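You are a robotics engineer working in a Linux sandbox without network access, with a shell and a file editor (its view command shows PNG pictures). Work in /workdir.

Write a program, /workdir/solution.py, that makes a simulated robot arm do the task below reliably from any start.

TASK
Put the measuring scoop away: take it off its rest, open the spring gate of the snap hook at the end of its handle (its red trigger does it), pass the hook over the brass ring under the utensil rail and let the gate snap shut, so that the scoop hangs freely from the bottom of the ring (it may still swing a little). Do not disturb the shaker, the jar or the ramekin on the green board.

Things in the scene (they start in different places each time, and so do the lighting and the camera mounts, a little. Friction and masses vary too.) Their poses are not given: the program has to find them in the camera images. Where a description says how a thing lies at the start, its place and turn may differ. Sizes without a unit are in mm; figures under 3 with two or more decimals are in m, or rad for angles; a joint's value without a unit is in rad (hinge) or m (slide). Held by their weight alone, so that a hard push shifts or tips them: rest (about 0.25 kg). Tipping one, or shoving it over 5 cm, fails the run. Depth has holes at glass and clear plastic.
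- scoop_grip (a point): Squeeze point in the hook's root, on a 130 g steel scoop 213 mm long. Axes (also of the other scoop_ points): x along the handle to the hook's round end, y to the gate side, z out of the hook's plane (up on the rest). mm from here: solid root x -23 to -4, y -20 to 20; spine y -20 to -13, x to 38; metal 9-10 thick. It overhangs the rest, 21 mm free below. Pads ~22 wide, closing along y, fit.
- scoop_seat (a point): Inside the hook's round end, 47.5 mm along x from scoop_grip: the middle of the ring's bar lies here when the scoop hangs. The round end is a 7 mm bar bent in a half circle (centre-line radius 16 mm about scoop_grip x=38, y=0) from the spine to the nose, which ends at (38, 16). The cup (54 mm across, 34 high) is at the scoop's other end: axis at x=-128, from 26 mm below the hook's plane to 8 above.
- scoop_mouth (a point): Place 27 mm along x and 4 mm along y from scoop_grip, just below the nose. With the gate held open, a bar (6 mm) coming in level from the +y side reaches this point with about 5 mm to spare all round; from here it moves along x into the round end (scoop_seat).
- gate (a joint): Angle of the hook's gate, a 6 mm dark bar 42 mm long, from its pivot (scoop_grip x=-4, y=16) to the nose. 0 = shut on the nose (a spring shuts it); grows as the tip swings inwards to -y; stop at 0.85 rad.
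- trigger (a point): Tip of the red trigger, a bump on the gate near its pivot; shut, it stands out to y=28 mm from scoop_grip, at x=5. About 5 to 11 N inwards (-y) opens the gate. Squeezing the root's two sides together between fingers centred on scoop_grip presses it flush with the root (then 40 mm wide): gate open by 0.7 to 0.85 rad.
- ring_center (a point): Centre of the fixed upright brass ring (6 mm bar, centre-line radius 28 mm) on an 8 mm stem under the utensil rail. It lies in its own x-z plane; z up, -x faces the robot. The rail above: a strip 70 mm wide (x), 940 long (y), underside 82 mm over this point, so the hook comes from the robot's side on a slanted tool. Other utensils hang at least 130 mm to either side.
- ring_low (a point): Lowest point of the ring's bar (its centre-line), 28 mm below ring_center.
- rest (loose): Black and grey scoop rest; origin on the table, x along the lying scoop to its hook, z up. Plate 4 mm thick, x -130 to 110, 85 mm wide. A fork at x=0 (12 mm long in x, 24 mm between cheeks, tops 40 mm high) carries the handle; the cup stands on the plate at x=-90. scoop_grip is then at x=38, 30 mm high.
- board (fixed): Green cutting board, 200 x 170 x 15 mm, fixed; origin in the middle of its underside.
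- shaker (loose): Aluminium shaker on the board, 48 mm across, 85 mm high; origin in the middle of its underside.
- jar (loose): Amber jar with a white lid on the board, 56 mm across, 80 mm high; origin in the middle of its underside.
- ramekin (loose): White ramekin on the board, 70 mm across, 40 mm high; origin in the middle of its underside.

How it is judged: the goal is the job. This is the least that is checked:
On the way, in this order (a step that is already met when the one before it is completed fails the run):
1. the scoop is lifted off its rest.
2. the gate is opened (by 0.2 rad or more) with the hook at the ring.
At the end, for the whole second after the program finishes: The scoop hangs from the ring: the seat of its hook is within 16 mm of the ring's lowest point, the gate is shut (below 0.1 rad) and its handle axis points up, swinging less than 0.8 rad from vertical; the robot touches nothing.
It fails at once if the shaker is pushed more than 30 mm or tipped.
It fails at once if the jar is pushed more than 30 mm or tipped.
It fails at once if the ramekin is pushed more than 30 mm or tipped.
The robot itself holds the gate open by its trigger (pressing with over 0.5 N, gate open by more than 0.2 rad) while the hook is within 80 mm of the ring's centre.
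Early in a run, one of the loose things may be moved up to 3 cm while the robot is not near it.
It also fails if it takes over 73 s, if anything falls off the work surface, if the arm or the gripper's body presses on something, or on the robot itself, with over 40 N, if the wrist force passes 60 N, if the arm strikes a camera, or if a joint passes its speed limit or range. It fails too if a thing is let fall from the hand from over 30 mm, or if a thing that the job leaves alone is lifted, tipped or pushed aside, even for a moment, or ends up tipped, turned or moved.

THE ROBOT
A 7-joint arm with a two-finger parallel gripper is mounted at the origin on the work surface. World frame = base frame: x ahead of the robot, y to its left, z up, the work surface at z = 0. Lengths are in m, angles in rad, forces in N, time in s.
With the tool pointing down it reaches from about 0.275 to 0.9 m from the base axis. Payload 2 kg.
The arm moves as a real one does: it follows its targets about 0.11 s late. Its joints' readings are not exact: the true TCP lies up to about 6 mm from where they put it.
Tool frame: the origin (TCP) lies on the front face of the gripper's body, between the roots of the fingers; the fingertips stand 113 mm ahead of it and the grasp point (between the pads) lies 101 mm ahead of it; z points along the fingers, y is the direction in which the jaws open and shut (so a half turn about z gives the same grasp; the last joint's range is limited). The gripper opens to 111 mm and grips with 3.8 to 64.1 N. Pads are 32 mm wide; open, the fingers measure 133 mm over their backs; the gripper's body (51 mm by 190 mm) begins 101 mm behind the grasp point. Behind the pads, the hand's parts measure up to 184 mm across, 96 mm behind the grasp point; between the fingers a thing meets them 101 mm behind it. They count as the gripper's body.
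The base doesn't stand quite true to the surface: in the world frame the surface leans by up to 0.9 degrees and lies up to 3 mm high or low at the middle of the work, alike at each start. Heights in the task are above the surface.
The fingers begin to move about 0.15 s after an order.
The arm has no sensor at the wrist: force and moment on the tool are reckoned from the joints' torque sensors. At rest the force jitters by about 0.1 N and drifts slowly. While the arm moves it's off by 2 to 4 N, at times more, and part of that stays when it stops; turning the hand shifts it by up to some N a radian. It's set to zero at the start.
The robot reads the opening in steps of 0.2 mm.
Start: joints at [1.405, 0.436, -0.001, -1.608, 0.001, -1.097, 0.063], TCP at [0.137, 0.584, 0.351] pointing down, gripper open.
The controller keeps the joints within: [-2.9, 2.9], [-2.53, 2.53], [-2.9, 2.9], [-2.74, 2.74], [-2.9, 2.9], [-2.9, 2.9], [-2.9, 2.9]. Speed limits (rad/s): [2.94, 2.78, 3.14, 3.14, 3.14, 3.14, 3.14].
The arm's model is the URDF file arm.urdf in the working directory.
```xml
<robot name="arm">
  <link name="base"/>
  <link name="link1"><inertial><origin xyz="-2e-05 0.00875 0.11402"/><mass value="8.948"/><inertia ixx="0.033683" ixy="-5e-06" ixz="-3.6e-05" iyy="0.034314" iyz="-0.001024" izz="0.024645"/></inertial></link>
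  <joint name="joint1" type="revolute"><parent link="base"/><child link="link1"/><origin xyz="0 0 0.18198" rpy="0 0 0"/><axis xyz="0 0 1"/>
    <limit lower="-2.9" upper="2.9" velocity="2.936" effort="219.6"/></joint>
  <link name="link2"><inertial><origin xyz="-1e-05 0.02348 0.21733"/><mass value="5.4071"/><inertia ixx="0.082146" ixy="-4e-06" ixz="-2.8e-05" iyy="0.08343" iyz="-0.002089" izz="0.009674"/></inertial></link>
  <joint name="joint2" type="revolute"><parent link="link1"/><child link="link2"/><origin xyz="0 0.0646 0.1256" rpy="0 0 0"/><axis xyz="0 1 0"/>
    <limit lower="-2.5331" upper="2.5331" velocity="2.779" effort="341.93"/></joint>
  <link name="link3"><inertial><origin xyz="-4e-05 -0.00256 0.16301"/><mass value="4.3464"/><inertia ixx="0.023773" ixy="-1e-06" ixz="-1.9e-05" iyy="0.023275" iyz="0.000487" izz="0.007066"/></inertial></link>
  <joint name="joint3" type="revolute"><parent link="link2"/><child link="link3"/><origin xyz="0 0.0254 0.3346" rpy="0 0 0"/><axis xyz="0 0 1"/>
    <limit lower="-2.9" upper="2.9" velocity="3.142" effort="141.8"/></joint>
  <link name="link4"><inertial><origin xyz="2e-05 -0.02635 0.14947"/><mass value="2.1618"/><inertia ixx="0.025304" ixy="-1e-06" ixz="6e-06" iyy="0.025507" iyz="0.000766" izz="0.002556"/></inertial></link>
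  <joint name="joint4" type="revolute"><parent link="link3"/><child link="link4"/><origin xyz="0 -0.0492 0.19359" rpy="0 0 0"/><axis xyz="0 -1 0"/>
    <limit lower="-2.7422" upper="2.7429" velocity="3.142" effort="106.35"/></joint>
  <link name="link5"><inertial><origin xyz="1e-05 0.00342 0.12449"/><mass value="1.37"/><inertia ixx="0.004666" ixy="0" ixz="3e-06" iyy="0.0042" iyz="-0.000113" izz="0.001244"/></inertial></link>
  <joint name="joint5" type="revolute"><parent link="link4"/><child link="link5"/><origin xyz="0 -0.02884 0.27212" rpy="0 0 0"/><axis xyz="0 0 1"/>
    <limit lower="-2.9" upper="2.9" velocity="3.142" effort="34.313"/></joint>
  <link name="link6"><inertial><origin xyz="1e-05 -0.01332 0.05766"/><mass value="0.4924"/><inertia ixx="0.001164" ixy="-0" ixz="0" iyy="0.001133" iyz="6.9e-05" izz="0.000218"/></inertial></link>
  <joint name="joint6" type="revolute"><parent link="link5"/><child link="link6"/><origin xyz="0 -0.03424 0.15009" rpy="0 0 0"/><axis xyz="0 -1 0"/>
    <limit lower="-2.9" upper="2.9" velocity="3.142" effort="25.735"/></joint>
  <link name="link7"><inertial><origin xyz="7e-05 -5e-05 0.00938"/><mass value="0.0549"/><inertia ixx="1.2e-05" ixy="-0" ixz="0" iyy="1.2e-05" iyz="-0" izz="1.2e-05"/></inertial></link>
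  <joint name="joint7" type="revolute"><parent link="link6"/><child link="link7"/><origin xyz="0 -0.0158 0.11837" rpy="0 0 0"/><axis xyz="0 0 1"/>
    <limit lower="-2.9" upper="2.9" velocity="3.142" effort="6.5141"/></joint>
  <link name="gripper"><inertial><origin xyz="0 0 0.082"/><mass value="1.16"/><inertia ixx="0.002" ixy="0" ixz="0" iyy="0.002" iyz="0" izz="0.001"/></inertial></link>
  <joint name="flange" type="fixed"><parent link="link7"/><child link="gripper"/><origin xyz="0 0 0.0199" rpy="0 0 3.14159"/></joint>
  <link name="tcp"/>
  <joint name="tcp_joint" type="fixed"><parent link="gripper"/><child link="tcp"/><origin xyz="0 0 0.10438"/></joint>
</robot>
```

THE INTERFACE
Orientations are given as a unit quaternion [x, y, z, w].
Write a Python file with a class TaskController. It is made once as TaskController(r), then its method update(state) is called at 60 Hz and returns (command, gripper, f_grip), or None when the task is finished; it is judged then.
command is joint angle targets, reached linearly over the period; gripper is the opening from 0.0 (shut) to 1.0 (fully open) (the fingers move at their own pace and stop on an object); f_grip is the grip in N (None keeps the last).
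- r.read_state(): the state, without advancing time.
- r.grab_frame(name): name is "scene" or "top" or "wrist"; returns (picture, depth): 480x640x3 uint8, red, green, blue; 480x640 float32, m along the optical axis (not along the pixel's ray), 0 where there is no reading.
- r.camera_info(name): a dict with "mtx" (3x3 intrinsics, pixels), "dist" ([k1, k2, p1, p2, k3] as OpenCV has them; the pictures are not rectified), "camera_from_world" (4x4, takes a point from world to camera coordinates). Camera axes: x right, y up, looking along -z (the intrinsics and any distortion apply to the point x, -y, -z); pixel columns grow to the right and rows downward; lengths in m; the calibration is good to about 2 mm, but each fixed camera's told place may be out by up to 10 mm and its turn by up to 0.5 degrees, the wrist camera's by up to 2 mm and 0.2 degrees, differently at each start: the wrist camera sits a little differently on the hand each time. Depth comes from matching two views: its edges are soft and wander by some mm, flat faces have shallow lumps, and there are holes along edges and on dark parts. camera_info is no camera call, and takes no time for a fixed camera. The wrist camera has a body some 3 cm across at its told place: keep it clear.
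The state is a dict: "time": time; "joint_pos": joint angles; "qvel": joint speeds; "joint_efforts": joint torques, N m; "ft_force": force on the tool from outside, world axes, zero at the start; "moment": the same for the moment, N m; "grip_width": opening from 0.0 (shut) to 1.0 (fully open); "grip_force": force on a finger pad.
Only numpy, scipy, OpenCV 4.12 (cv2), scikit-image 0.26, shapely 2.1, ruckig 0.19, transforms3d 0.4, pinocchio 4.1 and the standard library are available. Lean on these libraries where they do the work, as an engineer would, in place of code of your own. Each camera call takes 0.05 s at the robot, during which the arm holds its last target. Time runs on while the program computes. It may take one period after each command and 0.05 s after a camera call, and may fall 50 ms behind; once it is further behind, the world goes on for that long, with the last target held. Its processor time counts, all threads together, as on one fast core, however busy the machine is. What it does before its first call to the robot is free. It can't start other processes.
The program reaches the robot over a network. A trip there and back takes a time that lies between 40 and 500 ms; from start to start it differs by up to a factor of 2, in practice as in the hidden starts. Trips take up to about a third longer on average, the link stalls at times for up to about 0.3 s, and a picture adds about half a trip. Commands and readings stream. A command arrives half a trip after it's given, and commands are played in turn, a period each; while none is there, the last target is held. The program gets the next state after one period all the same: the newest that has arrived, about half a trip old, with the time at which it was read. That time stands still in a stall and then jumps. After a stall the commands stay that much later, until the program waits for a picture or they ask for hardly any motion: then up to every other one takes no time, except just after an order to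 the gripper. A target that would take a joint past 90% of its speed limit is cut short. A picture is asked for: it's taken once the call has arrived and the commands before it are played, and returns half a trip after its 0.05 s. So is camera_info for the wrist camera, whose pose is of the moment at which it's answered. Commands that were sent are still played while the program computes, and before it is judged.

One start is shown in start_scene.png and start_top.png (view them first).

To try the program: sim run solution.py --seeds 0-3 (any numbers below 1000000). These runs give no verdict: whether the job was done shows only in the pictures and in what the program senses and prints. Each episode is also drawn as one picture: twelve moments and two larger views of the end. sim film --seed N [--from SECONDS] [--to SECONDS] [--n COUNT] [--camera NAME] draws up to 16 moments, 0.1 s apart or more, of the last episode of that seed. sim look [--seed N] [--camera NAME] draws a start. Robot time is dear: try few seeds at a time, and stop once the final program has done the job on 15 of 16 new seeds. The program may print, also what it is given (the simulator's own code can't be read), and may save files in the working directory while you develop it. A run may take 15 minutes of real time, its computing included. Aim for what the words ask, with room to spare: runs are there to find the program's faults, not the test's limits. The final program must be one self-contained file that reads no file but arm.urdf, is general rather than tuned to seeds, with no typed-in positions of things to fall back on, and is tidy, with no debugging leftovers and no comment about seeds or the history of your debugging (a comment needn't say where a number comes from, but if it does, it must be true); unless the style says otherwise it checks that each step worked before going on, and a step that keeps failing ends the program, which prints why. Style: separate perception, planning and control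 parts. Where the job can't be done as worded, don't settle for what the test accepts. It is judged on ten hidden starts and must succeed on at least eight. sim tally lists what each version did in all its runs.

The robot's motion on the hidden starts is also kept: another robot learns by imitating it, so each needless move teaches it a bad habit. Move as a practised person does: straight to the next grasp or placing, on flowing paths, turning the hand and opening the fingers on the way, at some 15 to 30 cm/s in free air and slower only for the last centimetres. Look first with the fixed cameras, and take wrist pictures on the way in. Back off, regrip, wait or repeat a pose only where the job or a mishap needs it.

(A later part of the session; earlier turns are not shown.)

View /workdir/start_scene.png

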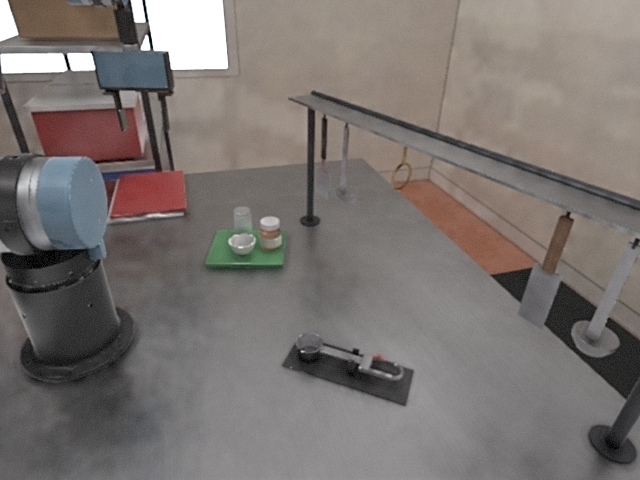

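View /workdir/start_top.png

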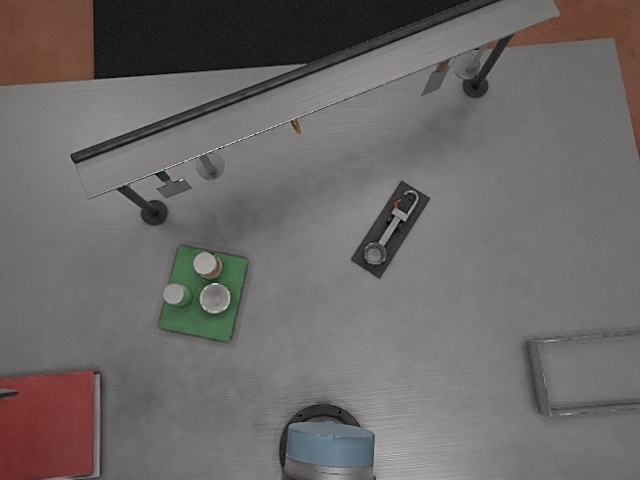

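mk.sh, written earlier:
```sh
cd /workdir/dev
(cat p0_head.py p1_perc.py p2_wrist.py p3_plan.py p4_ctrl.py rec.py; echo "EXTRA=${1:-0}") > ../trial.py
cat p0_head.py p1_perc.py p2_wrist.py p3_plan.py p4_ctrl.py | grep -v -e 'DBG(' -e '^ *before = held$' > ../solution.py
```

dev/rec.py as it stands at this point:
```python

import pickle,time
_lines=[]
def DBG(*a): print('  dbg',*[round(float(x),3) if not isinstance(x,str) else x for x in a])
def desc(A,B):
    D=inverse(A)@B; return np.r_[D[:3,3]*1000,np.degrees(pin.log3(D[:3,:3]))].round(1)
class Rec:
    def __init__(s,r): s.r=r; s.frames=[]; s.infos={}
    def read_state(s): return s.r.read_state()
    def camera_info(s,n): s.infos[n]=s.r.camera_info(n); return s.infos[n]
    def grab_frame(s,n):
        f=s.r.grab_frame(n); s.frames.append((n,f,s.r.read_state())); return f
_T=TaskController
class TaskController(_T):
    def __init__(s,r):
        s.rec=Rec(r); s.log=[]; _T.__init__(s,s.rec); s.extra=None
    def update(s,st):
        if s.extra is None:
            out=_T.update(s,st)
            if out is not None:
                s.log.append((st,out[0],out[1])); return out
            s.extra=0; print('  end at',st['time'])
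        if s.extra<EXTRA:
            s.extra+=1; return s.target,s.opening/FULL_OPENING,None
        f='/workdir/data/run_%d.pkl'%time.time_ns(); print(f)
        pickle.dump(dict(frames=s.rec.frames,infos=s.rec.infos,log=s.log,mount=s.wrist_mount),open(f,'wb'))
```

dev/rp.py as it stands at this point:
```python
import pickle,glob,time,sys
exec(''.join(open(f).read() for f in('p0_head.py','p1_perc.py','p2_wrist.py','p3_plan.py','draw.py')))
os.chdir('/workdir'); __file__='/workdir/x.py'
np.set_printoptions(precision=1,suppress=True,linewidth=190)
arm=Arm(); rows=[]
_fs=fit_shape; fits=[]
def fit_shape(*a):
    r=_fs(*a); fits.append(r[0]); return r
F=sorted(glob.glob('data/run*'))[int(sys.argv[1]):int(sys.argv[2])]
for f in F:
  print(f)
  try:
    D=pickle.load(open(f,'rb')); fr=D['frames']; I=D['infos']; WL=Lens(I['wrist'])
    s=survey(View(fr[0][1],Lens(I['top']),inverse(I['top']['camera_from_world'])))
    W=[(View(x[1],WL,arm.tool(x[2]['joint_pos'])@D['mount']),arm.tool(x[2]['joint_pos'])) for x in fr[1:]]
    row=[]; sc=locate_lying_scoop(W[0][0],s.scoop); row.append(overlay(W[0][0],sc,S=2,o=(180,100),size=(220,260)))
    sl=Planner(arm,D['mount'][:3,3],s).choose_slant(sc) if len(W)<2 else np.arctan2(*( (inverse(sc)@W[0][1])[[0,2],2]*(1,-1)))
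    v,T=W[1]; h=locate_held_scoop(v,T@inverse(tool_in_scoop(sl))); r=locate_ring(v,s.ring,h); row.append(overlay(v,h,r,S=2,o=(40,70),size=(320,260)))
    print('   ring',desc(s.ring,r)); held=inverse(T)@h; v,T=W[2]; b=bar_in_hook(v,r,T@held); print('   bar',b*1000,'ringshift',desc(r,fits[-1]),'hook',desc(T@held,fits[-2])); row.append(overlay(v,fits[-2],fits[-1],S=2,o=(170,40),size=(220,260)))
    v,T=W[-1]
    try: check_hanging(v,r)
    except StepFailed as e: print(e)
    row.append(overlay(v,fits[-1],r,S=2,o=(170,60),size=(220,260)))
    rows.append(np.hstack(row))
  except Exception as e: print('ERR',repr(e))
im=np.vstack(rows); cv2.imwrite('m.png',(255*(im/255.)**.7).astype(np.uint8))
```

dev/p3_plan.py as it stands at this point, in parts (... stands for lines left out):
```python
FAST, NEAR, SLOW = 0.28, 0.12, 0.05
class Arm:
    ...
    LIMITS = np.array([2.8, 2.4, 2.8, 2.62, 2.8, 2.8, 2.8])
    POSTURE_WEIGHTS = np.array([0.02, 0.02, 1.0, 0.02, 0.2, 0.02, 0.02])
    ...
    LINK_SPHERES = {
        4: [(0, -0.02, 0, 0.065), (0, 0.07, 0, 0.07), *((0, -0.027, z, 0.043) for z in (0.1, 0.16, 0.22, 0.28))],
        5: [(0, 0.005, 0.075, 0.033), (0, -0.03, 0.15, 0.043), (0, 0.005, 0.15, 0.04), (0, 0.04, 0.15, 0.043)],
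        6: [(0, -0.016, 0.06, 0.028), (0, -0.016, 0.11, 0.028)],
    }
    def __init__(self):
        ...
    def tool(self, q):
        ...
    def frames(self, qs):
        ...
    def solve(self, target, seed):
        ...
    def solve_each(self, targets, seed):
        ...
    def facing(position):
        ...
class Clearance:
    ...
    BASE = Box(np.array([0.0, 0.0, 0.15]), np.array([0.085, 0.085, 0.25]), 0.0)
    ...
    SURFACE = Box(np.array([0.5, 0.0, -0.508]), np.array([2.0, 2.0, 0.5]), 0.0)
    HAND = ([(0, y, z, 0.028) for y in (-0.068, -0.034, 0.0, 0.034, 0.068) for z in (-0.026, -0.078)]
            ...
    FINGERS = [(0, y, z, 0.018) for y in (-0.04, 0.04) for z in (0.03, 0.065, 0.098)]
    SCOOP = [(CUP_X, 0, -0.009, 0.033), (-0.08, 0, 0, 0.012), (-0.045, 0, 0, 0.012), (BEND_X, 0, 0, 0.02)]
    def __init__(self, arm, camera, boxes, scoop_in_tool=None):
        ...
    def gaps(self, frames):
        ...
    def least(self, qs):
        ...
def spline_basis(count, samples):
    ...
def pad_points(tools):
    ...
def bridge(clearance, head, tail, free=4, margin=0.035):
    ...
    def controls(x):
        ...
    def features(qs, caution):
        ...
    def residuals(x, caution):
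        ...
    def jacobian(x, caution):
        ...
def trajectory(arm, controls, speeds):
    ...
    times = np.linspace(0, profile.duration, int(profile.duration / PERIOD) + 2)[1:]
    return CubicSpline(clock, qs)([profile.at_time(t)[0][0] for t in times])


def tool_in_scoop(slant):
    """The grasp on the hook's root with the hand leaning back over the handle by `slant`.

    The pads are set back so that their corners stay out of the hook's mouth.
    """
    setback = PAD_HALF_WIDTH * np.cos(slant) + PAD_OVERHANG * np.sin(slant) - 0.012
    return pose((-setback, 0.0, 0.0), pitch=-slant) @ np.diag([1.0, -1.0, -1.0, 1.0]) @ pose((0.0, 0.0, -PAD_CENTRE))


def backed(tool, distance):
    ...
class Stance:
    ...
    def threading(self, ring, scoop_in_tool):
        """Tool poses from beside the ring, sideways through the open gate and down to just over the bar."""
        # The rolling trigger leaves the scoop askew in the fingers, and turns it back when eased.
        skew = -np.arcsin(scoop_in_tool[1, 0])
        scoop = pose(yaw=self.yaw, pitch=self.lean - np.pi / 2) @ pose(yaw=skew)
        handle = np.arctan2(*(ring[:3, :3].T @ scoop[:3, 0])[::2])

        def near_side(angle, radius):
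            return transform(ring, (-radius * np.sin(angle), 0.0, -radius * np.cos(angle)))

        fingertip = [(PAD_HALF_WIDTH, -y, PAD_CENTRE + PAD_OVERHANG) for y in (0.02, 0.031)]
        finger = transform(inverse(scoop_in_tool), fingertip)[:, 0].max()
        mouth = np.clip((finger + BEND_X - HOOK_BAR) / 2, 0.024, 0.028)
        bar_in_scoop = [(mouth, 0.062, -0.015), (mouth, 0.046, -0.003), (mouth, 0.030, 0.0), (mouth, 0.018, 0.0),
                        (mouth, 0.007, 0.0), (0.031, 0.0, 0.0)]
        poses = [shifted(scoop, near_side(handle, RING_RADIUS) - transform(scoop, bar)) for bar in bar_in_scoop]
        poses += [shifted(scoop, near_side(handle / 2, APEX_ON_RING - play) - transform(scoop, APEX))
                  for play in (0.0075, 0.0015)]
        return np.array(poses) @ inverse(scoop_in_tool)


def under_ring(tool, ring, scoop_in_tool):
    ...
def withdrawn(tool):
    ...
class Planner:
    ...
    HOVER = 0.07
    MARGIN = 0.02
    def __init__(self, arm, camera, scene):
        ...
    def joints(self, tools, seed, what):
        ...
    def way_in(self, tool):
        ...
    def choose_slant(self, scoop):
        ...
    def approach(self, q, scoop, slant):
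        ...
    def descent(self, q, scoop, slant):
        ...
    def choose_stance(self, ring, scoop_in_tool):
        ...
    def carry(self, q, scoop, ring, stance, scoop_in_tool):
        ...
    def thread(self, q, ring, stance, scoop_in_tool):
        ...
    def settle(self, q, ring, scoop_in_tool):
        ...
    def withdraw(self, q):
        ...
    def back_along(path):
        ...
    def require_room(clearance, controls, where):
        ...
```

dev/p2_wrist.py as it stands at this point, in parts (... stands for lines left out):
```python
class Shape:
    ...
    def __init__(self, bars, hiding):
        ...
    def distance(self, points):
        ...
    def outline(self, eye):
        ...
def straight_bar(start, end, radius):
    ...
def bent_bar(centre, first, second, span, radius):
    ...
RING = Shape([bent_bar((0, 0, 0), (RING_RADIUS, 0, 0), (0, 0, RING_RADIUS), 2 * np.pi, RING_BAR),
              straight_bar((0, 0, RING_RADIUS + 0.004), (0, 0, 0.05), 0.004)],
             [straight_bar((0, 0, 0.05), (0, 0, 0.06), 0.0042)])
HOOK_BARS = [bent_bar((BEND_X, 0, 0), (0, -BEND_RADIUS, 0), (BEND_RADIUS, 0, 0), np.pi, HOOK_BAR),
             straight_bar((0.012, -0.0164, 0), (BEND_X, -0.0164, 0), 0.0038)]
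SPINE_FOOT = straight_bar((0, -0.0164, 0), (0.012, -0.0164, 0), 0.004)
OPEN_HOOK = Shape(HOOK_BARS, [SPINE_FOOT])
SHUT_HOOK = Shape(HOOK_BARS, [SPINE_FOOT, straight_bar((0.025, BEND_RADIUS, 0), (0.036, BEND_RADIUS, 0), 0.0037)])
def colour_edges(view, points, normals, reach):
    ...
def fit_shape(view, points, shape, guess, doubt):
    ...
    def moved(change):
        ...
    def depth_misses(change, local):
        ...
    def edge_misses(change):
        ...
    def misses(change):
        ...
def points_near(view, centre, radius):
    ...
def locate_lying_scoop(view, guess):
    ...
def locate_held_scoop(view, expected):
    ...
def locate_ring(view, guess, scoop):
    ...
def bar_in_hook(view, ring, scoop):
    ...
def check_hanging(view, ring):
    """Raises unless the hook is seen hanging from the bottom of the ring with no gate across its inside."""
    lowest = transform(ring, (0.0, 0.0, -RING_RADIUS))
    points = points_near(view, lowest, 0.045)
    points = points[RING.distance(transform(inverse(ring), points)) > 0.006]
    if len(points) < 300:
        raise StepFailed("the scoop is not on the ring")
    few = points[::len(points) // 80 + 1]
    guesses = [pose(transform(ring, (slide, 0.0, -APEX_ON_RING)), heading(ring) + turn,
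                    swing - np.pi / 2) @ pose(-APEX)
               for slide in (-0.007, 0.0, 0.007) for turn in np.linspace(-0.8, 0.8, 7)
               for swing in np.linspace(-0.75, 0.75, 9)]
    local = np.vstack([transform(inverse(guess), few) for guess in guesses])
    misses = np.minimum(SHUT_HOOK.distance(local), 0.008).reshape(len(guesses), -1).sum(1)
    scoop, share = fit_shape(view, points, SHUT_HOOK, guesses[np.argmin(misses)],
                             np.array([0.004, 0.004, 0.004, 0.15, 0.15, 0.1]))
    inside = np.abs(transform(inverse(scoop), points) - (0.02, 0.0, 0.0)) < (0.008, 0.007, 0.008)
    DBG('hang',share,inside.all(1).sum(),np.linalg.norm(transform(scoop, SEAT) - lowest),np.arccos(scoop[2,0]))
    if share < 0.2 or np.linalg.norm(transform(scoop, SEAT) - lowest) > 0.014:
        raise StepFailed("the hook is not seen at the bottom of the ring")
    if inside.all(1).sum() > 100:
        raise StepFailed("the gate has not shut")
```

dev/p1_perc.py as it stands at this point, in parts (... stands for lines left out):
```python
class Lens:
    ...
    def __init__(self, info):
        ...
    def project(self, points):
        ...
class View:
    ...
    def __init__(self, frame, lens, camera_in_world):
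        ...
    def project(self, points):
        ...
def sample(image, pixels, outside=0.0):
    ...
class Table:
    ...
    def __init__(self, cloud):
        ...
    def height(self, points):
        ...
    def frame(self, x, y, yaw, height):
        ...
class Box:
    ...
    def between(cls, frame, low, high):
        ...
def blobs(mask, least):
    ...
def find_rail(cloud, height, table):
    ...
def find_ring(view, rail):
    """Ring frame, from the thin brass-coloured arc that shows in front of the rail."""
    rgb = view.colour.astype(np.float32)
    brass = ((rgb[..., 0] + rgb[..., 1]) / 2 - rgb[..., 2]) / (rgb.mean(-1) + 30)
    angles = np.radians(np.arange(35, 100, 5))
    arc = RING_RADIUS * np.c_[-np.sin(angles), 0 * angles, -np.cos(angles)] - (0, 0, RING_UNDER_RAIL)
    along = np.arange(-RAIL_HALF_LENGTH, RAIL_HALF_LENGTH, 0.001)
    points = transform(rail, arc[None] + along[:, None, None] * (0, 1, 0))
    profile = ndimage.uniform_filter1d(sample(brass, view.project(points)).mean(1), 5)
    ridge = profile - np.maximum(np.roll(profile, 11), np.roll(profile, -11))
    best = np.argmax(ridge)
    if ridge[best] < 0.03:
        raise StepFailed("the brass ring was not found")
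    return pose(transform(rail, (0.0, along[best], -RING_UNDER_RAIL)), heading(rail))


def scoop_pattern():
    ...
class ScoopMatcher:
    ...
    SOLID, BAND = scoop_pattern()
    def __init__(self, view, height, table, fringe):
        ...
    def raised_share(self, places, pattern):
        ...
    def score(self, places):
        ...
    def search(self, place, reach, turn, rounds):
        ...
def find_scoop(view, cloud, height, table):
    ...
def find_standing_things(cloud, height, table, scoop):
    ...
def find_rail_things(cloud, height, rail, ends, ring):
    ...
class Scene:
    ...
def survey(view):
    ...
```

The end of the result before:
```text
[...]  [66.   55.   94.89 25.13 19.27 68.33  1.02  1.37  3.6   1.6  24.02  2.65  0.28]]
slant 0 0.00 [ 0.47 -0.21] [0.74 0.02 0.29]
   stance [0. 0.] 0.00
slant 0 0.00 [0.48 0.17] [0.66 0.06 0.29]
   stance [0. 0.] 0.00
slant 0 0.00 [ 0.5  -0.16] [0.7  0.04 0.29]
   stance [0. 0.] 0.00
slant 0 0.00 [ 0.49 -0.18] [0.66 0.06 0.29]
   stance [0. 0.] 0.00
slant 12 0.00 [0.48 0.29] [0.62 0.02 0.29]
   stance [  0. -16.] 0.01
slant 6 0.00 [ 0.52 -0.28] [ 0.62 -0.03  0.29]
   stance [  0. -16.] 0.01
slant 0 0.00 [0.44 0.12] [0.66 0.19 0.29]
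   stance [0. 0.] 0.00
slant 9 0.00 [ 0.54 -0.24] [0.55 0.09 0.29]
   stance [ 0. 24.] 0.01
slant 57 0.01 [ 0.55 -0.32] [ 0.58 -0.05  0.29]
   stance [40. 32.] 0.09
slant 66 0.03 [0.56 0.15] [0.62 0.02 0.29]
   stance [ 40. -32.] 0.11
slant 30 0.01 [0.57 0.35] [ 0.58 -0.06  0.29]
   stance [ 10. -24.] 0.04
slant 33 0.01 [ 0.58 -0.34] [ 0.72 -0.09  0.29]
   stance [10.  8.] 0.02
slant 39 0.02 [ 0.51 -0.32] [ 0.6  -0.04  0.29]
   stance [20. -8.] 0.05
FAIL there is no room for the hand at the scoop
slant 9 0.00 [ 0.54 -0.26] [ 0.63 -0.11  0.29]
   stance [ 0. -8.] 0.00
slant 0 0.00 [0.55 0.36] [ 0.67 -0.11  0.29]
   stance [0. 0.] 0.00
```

```bash
cd /workdir/dev; python3 - <<'E'
s=open('rec.py').read()
a=s.index("        if s.extra<EXTRA"); b=s.index("        f='/workdir")
s=s[:a]+'''        for _ in range(EXTRA if _ring else 0):
            fr=s.rec.r.grab_frame('wrist'); T=s.arm.tool(s.rec.r.read_state()['joint_pos'])
            try: _ch(View(fr,s.wrist_lens,T@s.wrist_mount),_ring[0])
            except StepFailed as e: print('   extra',e)
'''+s[b:]
s=s.replace("_T=TaskController","_ring=[]; _ch=check_hanging\ndef check_hanging(v,r): _ring.append(r); return _ch(v,r)\n_T=TaskController")
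open('rec.py','w').write(s)
E
sh mk.sh 4; cd ..; sim run trial.py --seeds 7,102,107,111
```

```text
seed 7: ran (16.0 s, 0.7 s of it while the program computed)
  peaks (forces smoothed over 0.04 s; joint_speed as a share of its limit): {'wrist_N': 5.33, 'joint_speed': 0.5}
  printed:
      dbg lying 0.876 0.842
      dbg slant 0.0 -2.8 3.8 -0.1 -0.0 0.9 0.1
      dbg stance 0.0 0.0
      dbg held 0.953 0.0
      dbg ring 0.956
      dbg inhand -2.8 0.9 0.9 -0.5 0.2 5.5 ring 0.5 -0.8 -3.1 -0.0 0.1 3.3
      dbg seat 0.887 0.836
      dbg bar 45.924 1.318 -0.24
      dbg hang 0.892 0.0 0.004 0.155
    The scoop hangs from the ring.
      end at 12.975
      dbg hang 0.898 0.0 0.002 0.128
      dbg hang 0.914 0.0 0.002 0.185
      dbg hang 0.891 0.0 0.002 0.14
      dbg hang 0.884 0.0 0.002 0.154
    /workdir/data/run_1799221308863757042.pkl
seed 102: ran (16.82 s, 0.83 s of it while the program computed)
  peaks (forces smoothed over 0.04 s; joint_speed as a share of its limit): {'wrist_N': 4.66, 'joint_speed': 0.47}
  printed:
      dbg lying 0.867 0.623
      dbg slant 57.0 -9.1 -14.2 -0.5 -0.8 0.3 0.0
      dbg stance 35.0 -24.0
      dbg held 0.901 13.0
      dbg ring 0.938
      dbg inhand 3.8 -0.1 -0.3 -0.9 0.5 -2.2 ring -15.4 -4.3 -3.7 -0.1 0.0 0.7
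      dbg seat 0.836 0.828
      dbg bar 45.739 -3.634 -0.347
      dbg hang 0.623 0.0 0.003 0.199
    The scoop hangs from the ring.
      end at 14.0167
      dbg hang 0.609 0.0 0.002 0.021
      dbg hang 0.672 0.0 0.002 0.145
      dbg hang 0.675 0.0 0.003 0.2
      dbg hang 0.609 0.0 0.002 0.024
    /workdir/data/run_1799221310484870187.pkl
seed 107: ran (17.31 s, 0.82 s of it while the program computed)
  peaks (forces smoothed over 0.04 s; joint_speed as a share of its limit): {'wrist_N': 2.65, 'joint_speed': 0.46}
  printed:
      dbg lying 0.869 0.717
      dbg slant 51.0 -6.9 9.6 -1.3 0.2 0.5 -0.0
      dbg stance 35.0 32.0
      dbg held 0.944 0.0
      dbg ring 0.905
      dbg inhand -3.9 0.2 -1.0 -0.2 1.0 4.1 ring -4.0 10.3 -2.4 0.1 0.1 6.0
      dbg seat 0.808 0.887
      dbg bar 45.848 3.336 -0.36
      dbg hang 0.653 6.0 0.003 0.052
    The scoop hangs from the ring.
      end at 14.7
      dbg hang 0.613 7.0 0.002 0.053
      dbg hang 0.638 1.0 0.002 0.02
      dbg hang 0.616 0.0 0.001 0.124
      dbg hang 0.609 0.0 0.002 0.13
    /workdir/data/run_1799221309701396150.pkl
seed 111: ran (17.55 s, 0.71 s of it while the program computed)
  peaks (forces smoothed over 0.04 s; joint_speed as a share of its limit): {'wrist_N': 3.51, 'joint_speed': 0.5}
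  printed:
      dbg lying 0.876 0.822
      dbg slant 30.0 7.9 14.2 -0.4 0.5 -0.4 0.0
      dbg stance 15.0 0.0
      dbg held 0.776 0.0
      dbg ring 0.958
      dbg inhand -5.0 -0.2 0.0 -0.3 0.3 3.4 ring -9.1 12.2 -3.9 -0.2 0.1 6.0
      dbg seat 0.728 0.924
      dbg bar 45.238 0.285 0.152
      dbg hang 0.805 0.0 0.003 0.167
    The scoop hangs from the ring.
      end at 14.8667
      dbg hang 0.849 0.0 0.002 0.166
      dbg hang 0.805 0.0 0.002 0.138
      dbg hang 0.811 0.0 0.002 0.15
      dbg hang 0.818 0.0 0.002 0.169
    /workdir/data/run_1799221309781795160.pkl
seed 7 drawn, picture: /workdir/pics/film_24_7.png
seed 102 drawn, picture: /workdir/pics/film_24_102.png
seed 107 drawn, picture: /workdir/pics/film_24_107.png
seed 111 drawn, picture: /workdir/pics/film_24_111.png
4 run
```

```bash
cd /workdir/dev; OMP_NUM_THREADS=1 python3 rp.py 2 6 | grep -v dbg; cd ..; sim film --seed 102 --from 4.4 --to 7.4 --n 16 --camera wrist; sim film --seed 102 --from 8.6 --to 13.1 --n 16 --camera wrist
```

View /workdir/m.png

View /workdir/pics/part_5_102.png

View /workdir/pics/film_24_102.png

```text
data/run_1799221308863757042.pkl
   ring [ 0.5 -0.8 -3.1 -0.   0.1  3.3]
   bar [45.9  1.2 -0.2] ringshift [-0.3  0.1 -0.4 -0.1 -0.  -0.3] hook [-0.1 -0.  -0.  -0.   0.1  0.1]
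data/run_1799221309701396150.pkl
   ring [-4.  10.3 -2.4  0.1  0.1  6. ]
   bar [45.1  3.6 -0.3] ringshift [-0.1  0.4 -0.5 -0.2 -0.  -0. ] hook [-0.2  0.1 -0.  -0.  -0.2  0. ]
data/run_1799221309781795160.pkl
   ring [-9.1 12.2 -3.9 -0.2  0.1  6. ]
   bar [45.2  0.2  0.2] ringshift [-0.1 -0.4 -1.  -0.3 -0.  -0.4] hook [-0.  -0.   0.1 -0.  -0.   0.1]
data/run_1799221310484870187.pkl
   ring [-15.5  -4.3  -3.6  -0.2  -0.    0.7]
   bar [45.2 -3.9  0.4] ringshift [ 0.5 -1.3 -0.5  0.   0.  -0.8] hook [-0.1 -0.   0.1 -0.1 -0.3 -0.2]
picture: /workdir/pics/part_5_102.png
picture: /workdir/pics/part_6_102.png
```

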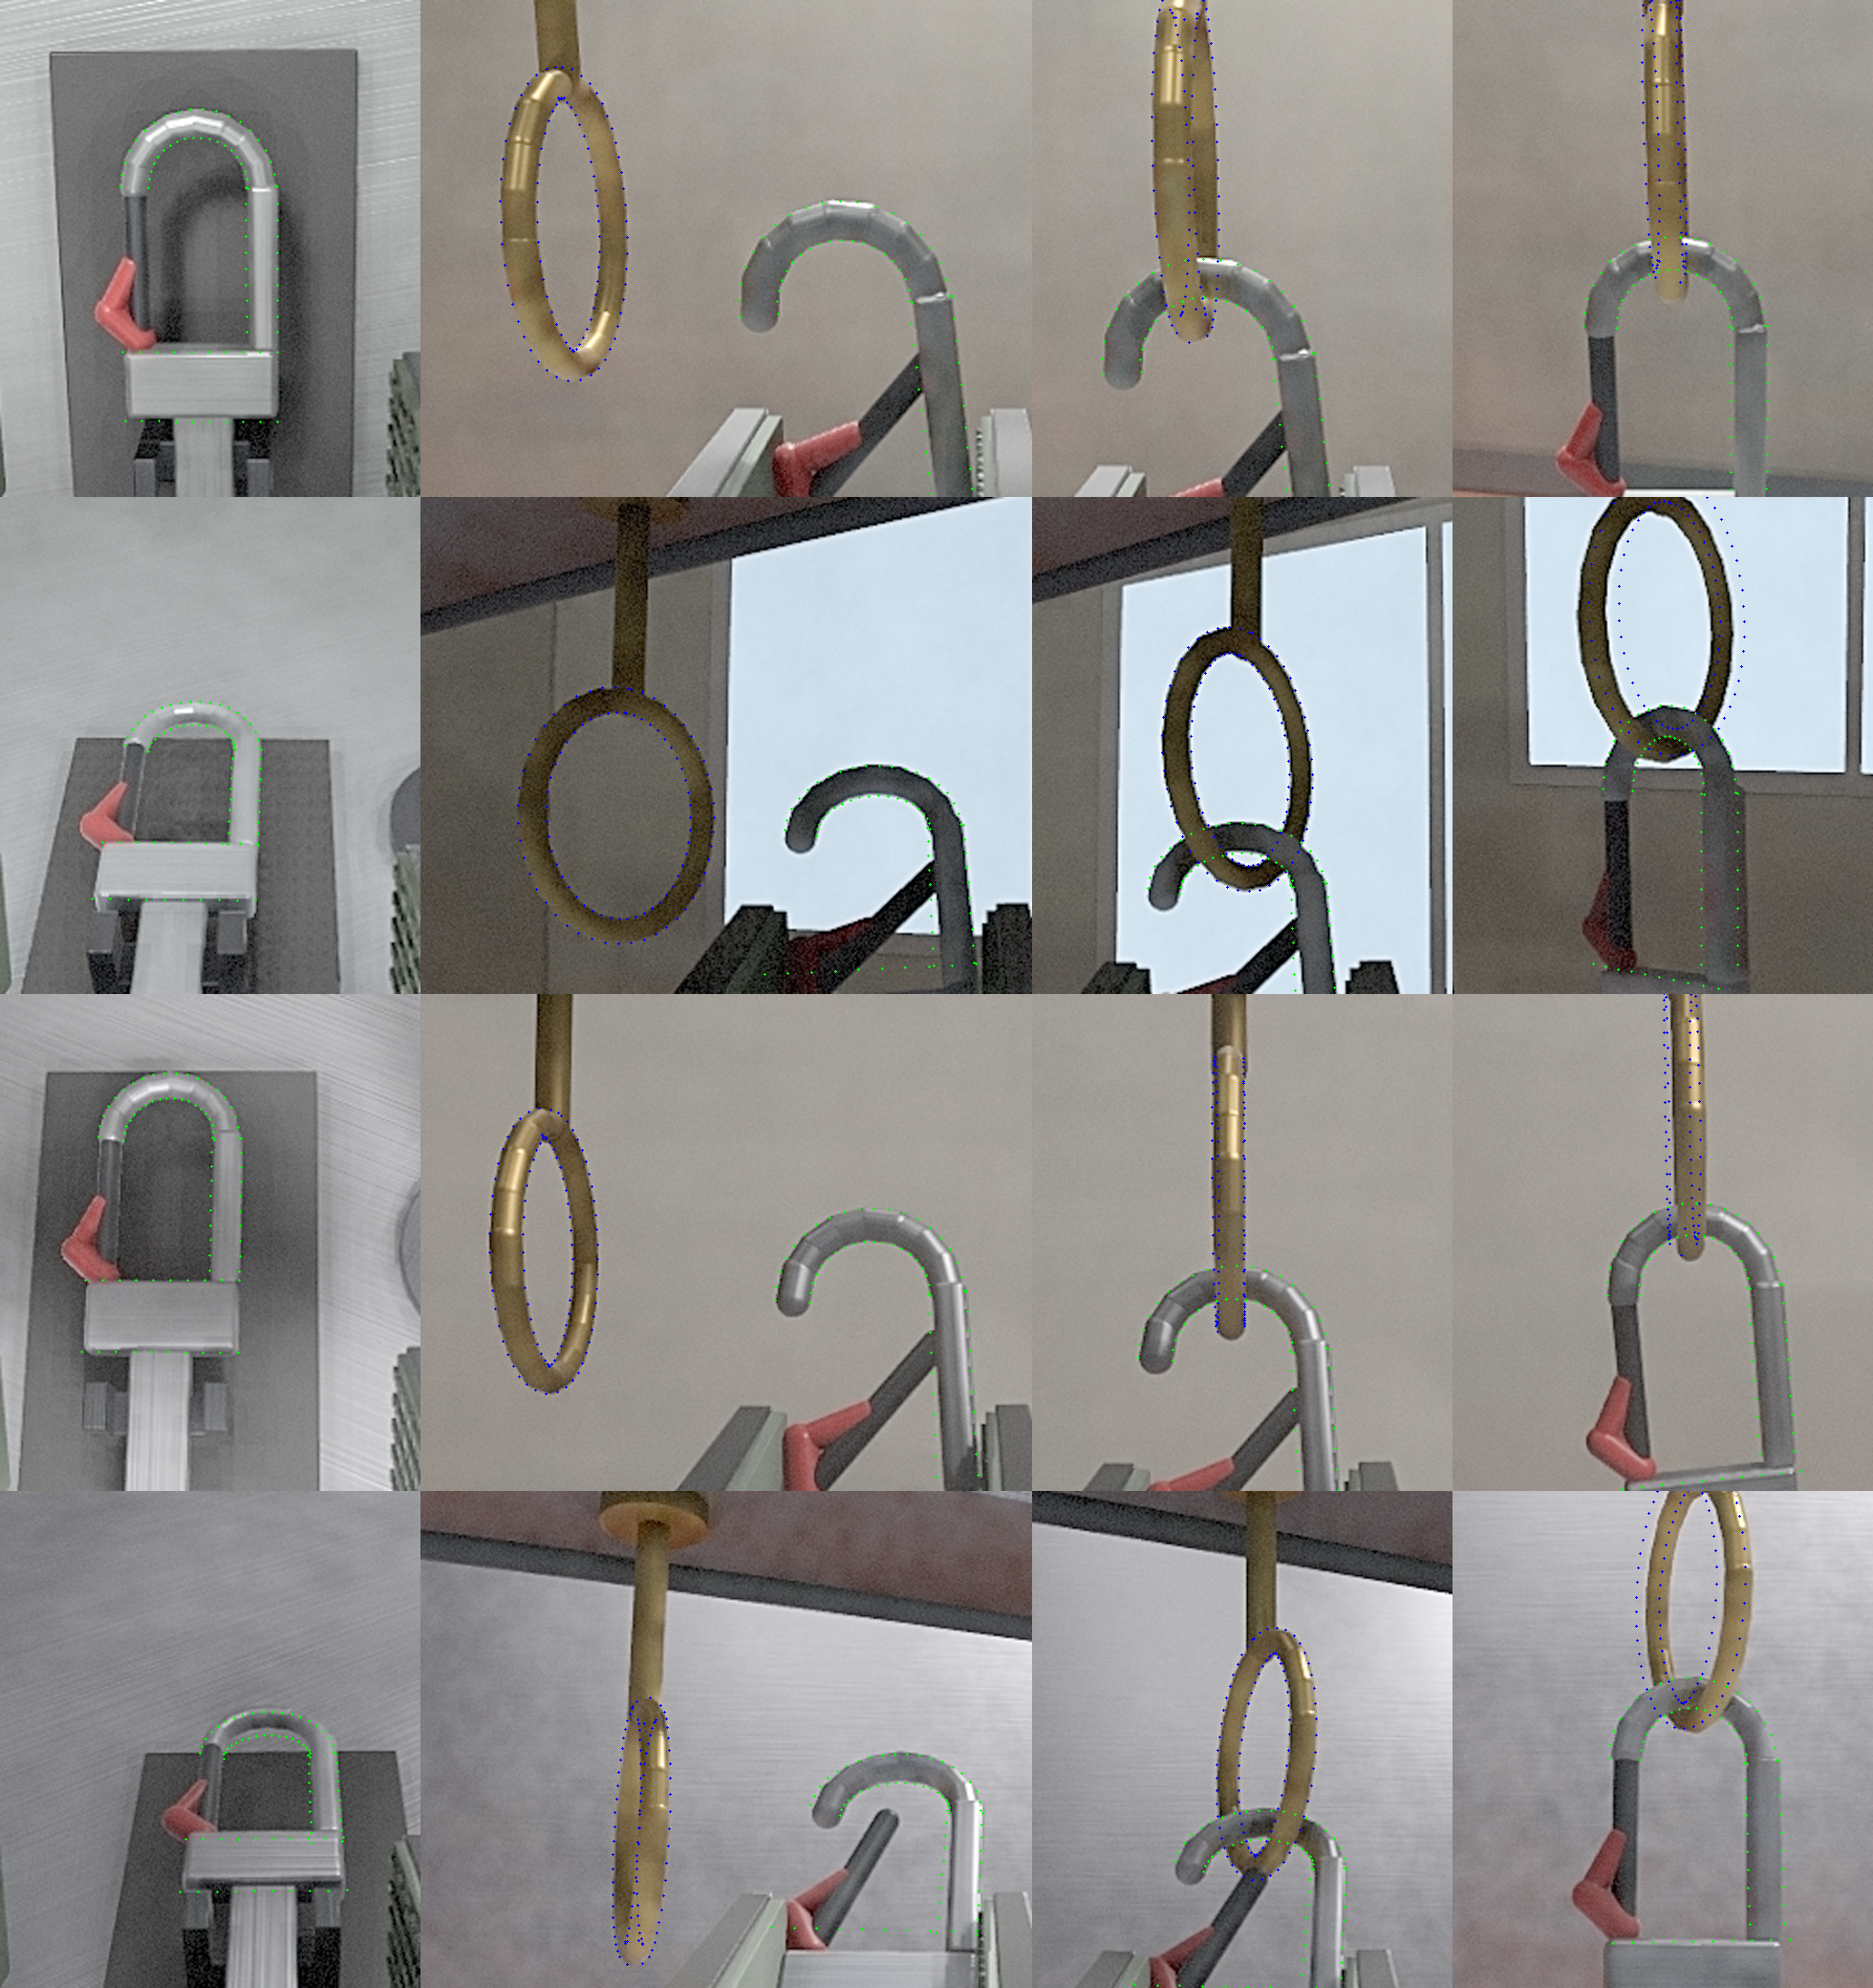

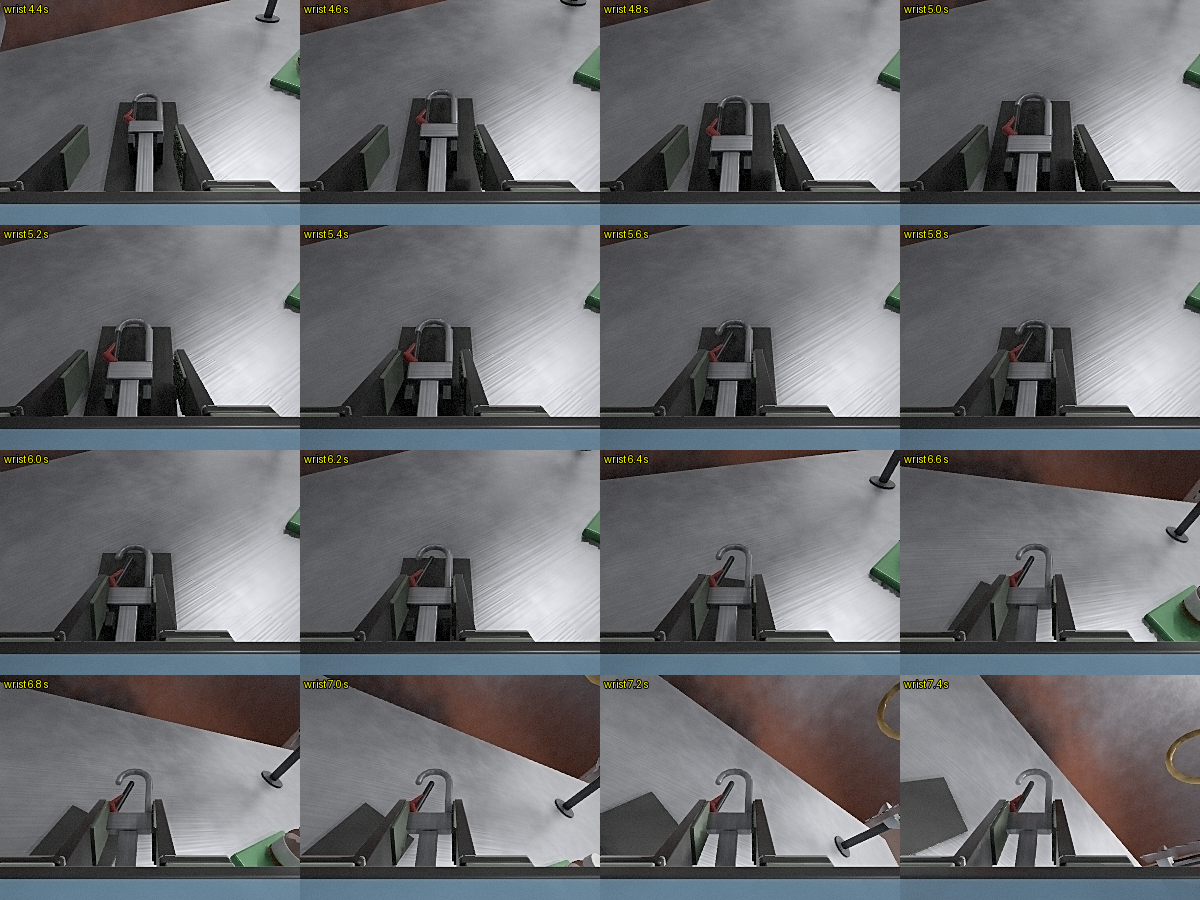

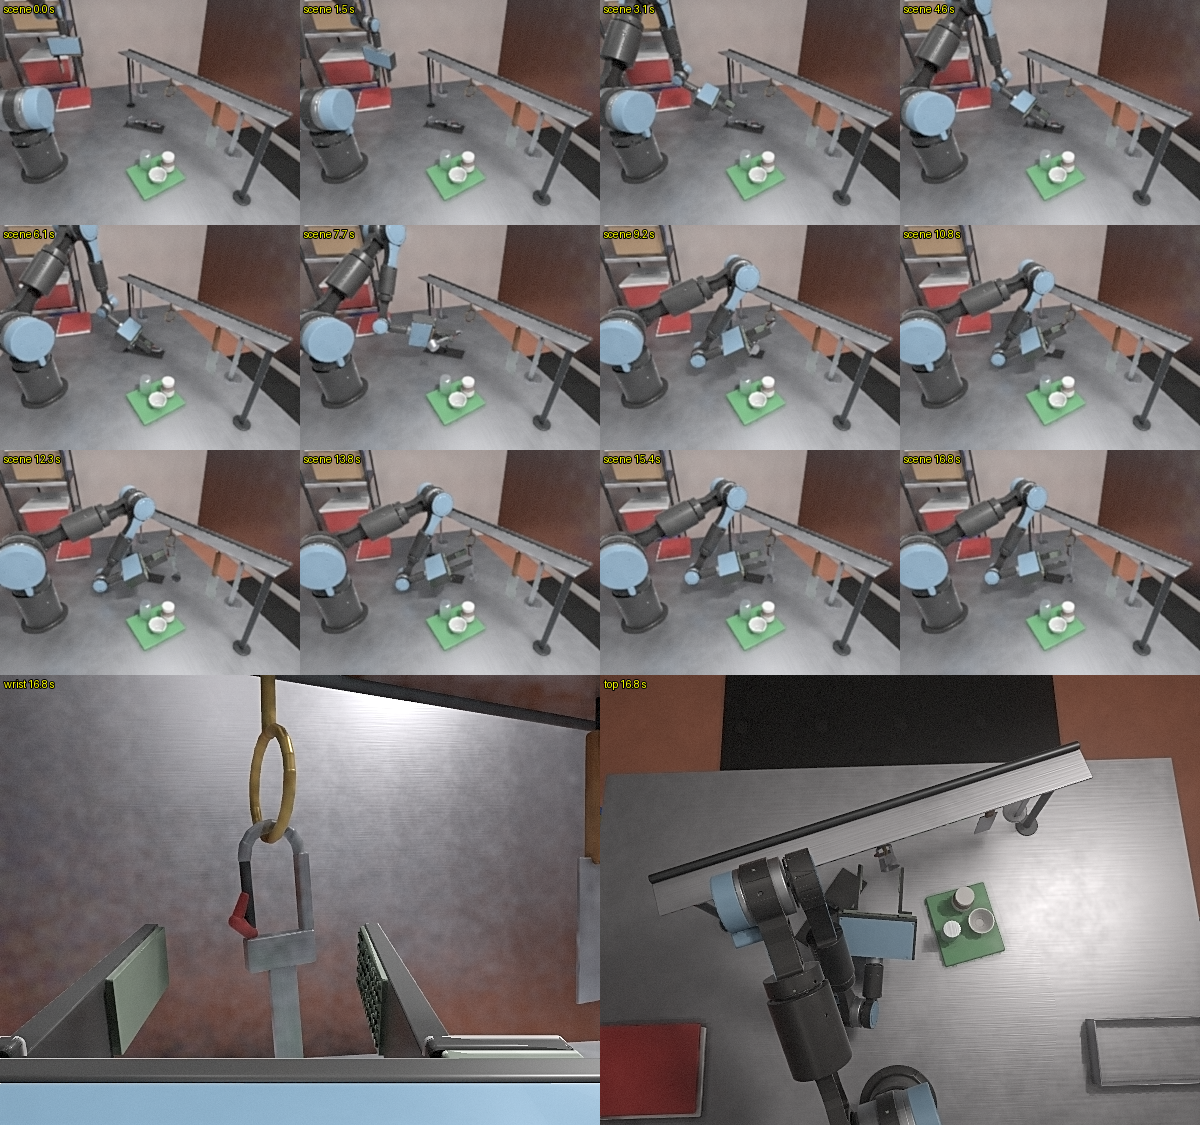

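```bash
cd /workdir/dev; python3 - <<'E'
s=open('p3_plan.py').read()
a=s.index("    The pads are set back"); b=s.index("    return pose((-setback")
s=s[:a]+'''    The pads are set back to keep their corners out of the hook's mouth, but still cover the trigger.
    """
    corner = PAD_HALF_WIDTH * np.cos(slant) + PAD_OVERHANG * np.sin(slant)
    edge_in_hook_plane = 1 / max(np.cos(slant) / PAD_HALF_WIDTH, np.sin(slant) / PAD_OVERHANG)
    setback = min(corner - 0.013, edge_in_hook_plane - 0.012)
'''+s[b:]
a=s.index("        def near_side"); b=s.index("        return np.array(poses) @")
s=s[:a]+'''        def with_bar_at(place, angle):
            """The scoop with the ring's bar, `angle` up its near side, at `place` in the hook."""
            bar = transform(ring, -RING_RADIUS * np.array([np.sin(angle), 0.0, np.cos(angle)]))
            return shifted(scoop, bar - transform(scoop, place))

        fingertip = (PAD_HALF_WIDTH, -ROOT_WIDTH / 2, PAD_CENTRE + PAD_OVERHANG)
        finger = transform(inverse(scoop_in_tool), fingertip)[0]
        mouth = np.clip((finger + BEND_X - HOOK_BAR) / 2, 0.025, 0.028)
        way = [(mouth + 0.001, 0.062, -0.015), (mouth + 0.001, 0.046, -0.003), (mouth + 0.001, 0.030, 0.0),
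               (mouth, 0.018, 0.0), (mouth, 0.007, 0.0), (0.032, 0.0, 0.0)]
        poses = [with_bar_at(place, handle) for place in way]
        touching = APEX[0] - (RING_BAR + HOOK_BAR) / np.cos(handle / 2)
        poses += [with_bar_at((touching - play, 0.0, 0.0), handle / 2) for play in (0.0075, 0.0015)]
'''+s[b:]
open('p3_plan.py','w').write(s)
s=open('p2_wrist.py').read()
s=s.replace('''    lowest = transform(ring, (0.0, 0.0, -RING_RADIUS))
''','''    ring = fit_shape(view, points_near(view, transform(ring, (0.0, 0.0, 0.02)), 0.04), RING, ring,
                     np.array([0.004, 0.004, 0.004, 0.01, 0.01, 0.02]))[0]
    lowest = transform(ring, (0.0, 0.0, -RING_RADIUS))
''')
open('p2_wrist.py','w').write(s)
s=open('p1_perc.py').read()
s=s.replace("    if ridge[best] < 0.03:","    DBG('ridge',ridge[best],np.max(np.where(abs(along-along[best])>.02,ridge,0)))\n    if ridge[best] < 0.03:")
open('p1_perc.py','w').write(s)
E
OMP_NUM_THREADS=1 python3 st.py 1 120 | grep -v weak;  OMP_NUM_THREADS=1 python3 rp.py 0 6 | grep hang
```

```text
    dbg ridge 0.149 0.082
    dbg ridge 0.198 0.036
    dbg ridge 0.234 0.029
    dbg ridge 0.222 0.048
    dbg ridge 0.148 0.013
    dbg ridge 0.157 0.005
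    dbg ridge 0.199 0.025
    dbg ridge 0.104 0.007
    dbg ridge 0.13 0.022
    dbg ridge 0.145 0.01
    dbg ridge 0.175 0.003
    dbg ridge 0.188 0.086
    dbg ridge 0.169 0.024
    dbg ridge 0.126 0.009
    dbg ridge 0.24 0.005
    dbg ridge 0.258 0.033
slant 10 8 there is no room for the hand at the scoop rel [ 0.01 -0.27] yaw 26 ring [ 0.57 -0.07] -10
slant 13 8 there is no room for the hand at the scoop rel [-0.01 -0.41] yaw 39 ring [0.58 0.07] -6
slant 7 15 there is no room for the hand at the scoop rel [0.15 0.25] yaw -19 ring [0.54 0.07] 29
carry 12 12 there is no clear path to the ring rel [-0.02 -0.33] yaw -22 ring [ 0.62 -0.03] -15
slant 13 13 there is no room for the hand at the scoop rel [ 0.11 -0.37] yaw 34 ring [0.58 0.08] -16
slant 3 11 there is no room for the hand at the scoop rel [ 0.05 -0.45] yaw 12 ring [0.64 0.08] -16
slant 13 12 there is no room for the hand at the scoop rel [ 0.06 -0.41] yaw -3 ring [0.6  0.08] -20
slant 15 14 there is no room for the hand at the scoop rel [ 0.03 -0.23] yaw 63 ring [ 0.68 -0.09] -45
slant 7 10 there is no room for the hand at the scoop rel [0.12 0.21] yaw -35 ring [0.56 0.11] 29
slant 3 13 there is no room for the hand at the scoop rel [ 0.06 -0.38] yaw 30 ring [0.65 0.05] -18
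slant 13 11 there is no room for the hand at the scoop rel [ 0.03 -0.44] yaw -4 ring [0.58 0.07] -8
slant 12 11 there is no room for the hand at the scoop rel [ 0.01 -0.32] yaw -27 ring [ 0.6  -0.05] -10
slant 15 11 there is no room for the hand at the scoop rel [ 0.08 -0.27] yaw 12 ring [ 0.65 -0.1 ] -34
slant 12 11 there is no room for the hand at the scoop rel [ 0.01 -0.31] yaw 15 ring [ 0.62 -0.06] -13
slant 12 13 there is no room for the hand at the scoop rel [-0.  -0.3] yaw 38 ring [ 0.59 -0.02] -1
slant 9 15 there is no room for the hand at the scoop rel [0.08 0.32] yaw -55 ring [0.6  0.02] 23
Counter({'ok': 104, 'slant': 15, 'carry': 1})
slant lean gap_a gap_d gap_c gap_t len_a len_c T_c qd qdd q4 cpu
[[ 0.    0.   13.89  6.67  4.99 10.48  1.    1.04  2.12  1.28  3.29  2.37  0.08]
 [ 0.    0.   27.31 20.44  8.86 17.2   1.    1.07  2.39  1.47  3.83  2.41  0.09]
 [ 3.    0.   40.62 23.67 13.62 60.68  1.01  1.11  2.67  1.56  5.28  2.59  0.11]
 [22.2   5.   67.24 24.32 14.98 65.27  1.01  1.14  2.83  1.58  6.24  2.62  0.13]
 [56.55 35.   94.03 24.89 17.21 67.26  1.02  1.18  3.01  1.58  9.42  2.63  0.23]
 [66.   45.   94.89 25.13 19.25 68.19  1.02  1.35  3.65  1.59 15.92  2.64  0.3 ]]
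    dbg hang 0.832 0.0 0.002 0.191
    dbg hang 0.723 0.0 0.003 0.199
    dbg hang 0.876 0.0 0.001 0.162
    dbg hang 0.637 5.0 0.002 0.044
    dbg hang 0.745 0.0 0.001 0.056
    dbg hang 0.6 0.0 0.002 0.192
```

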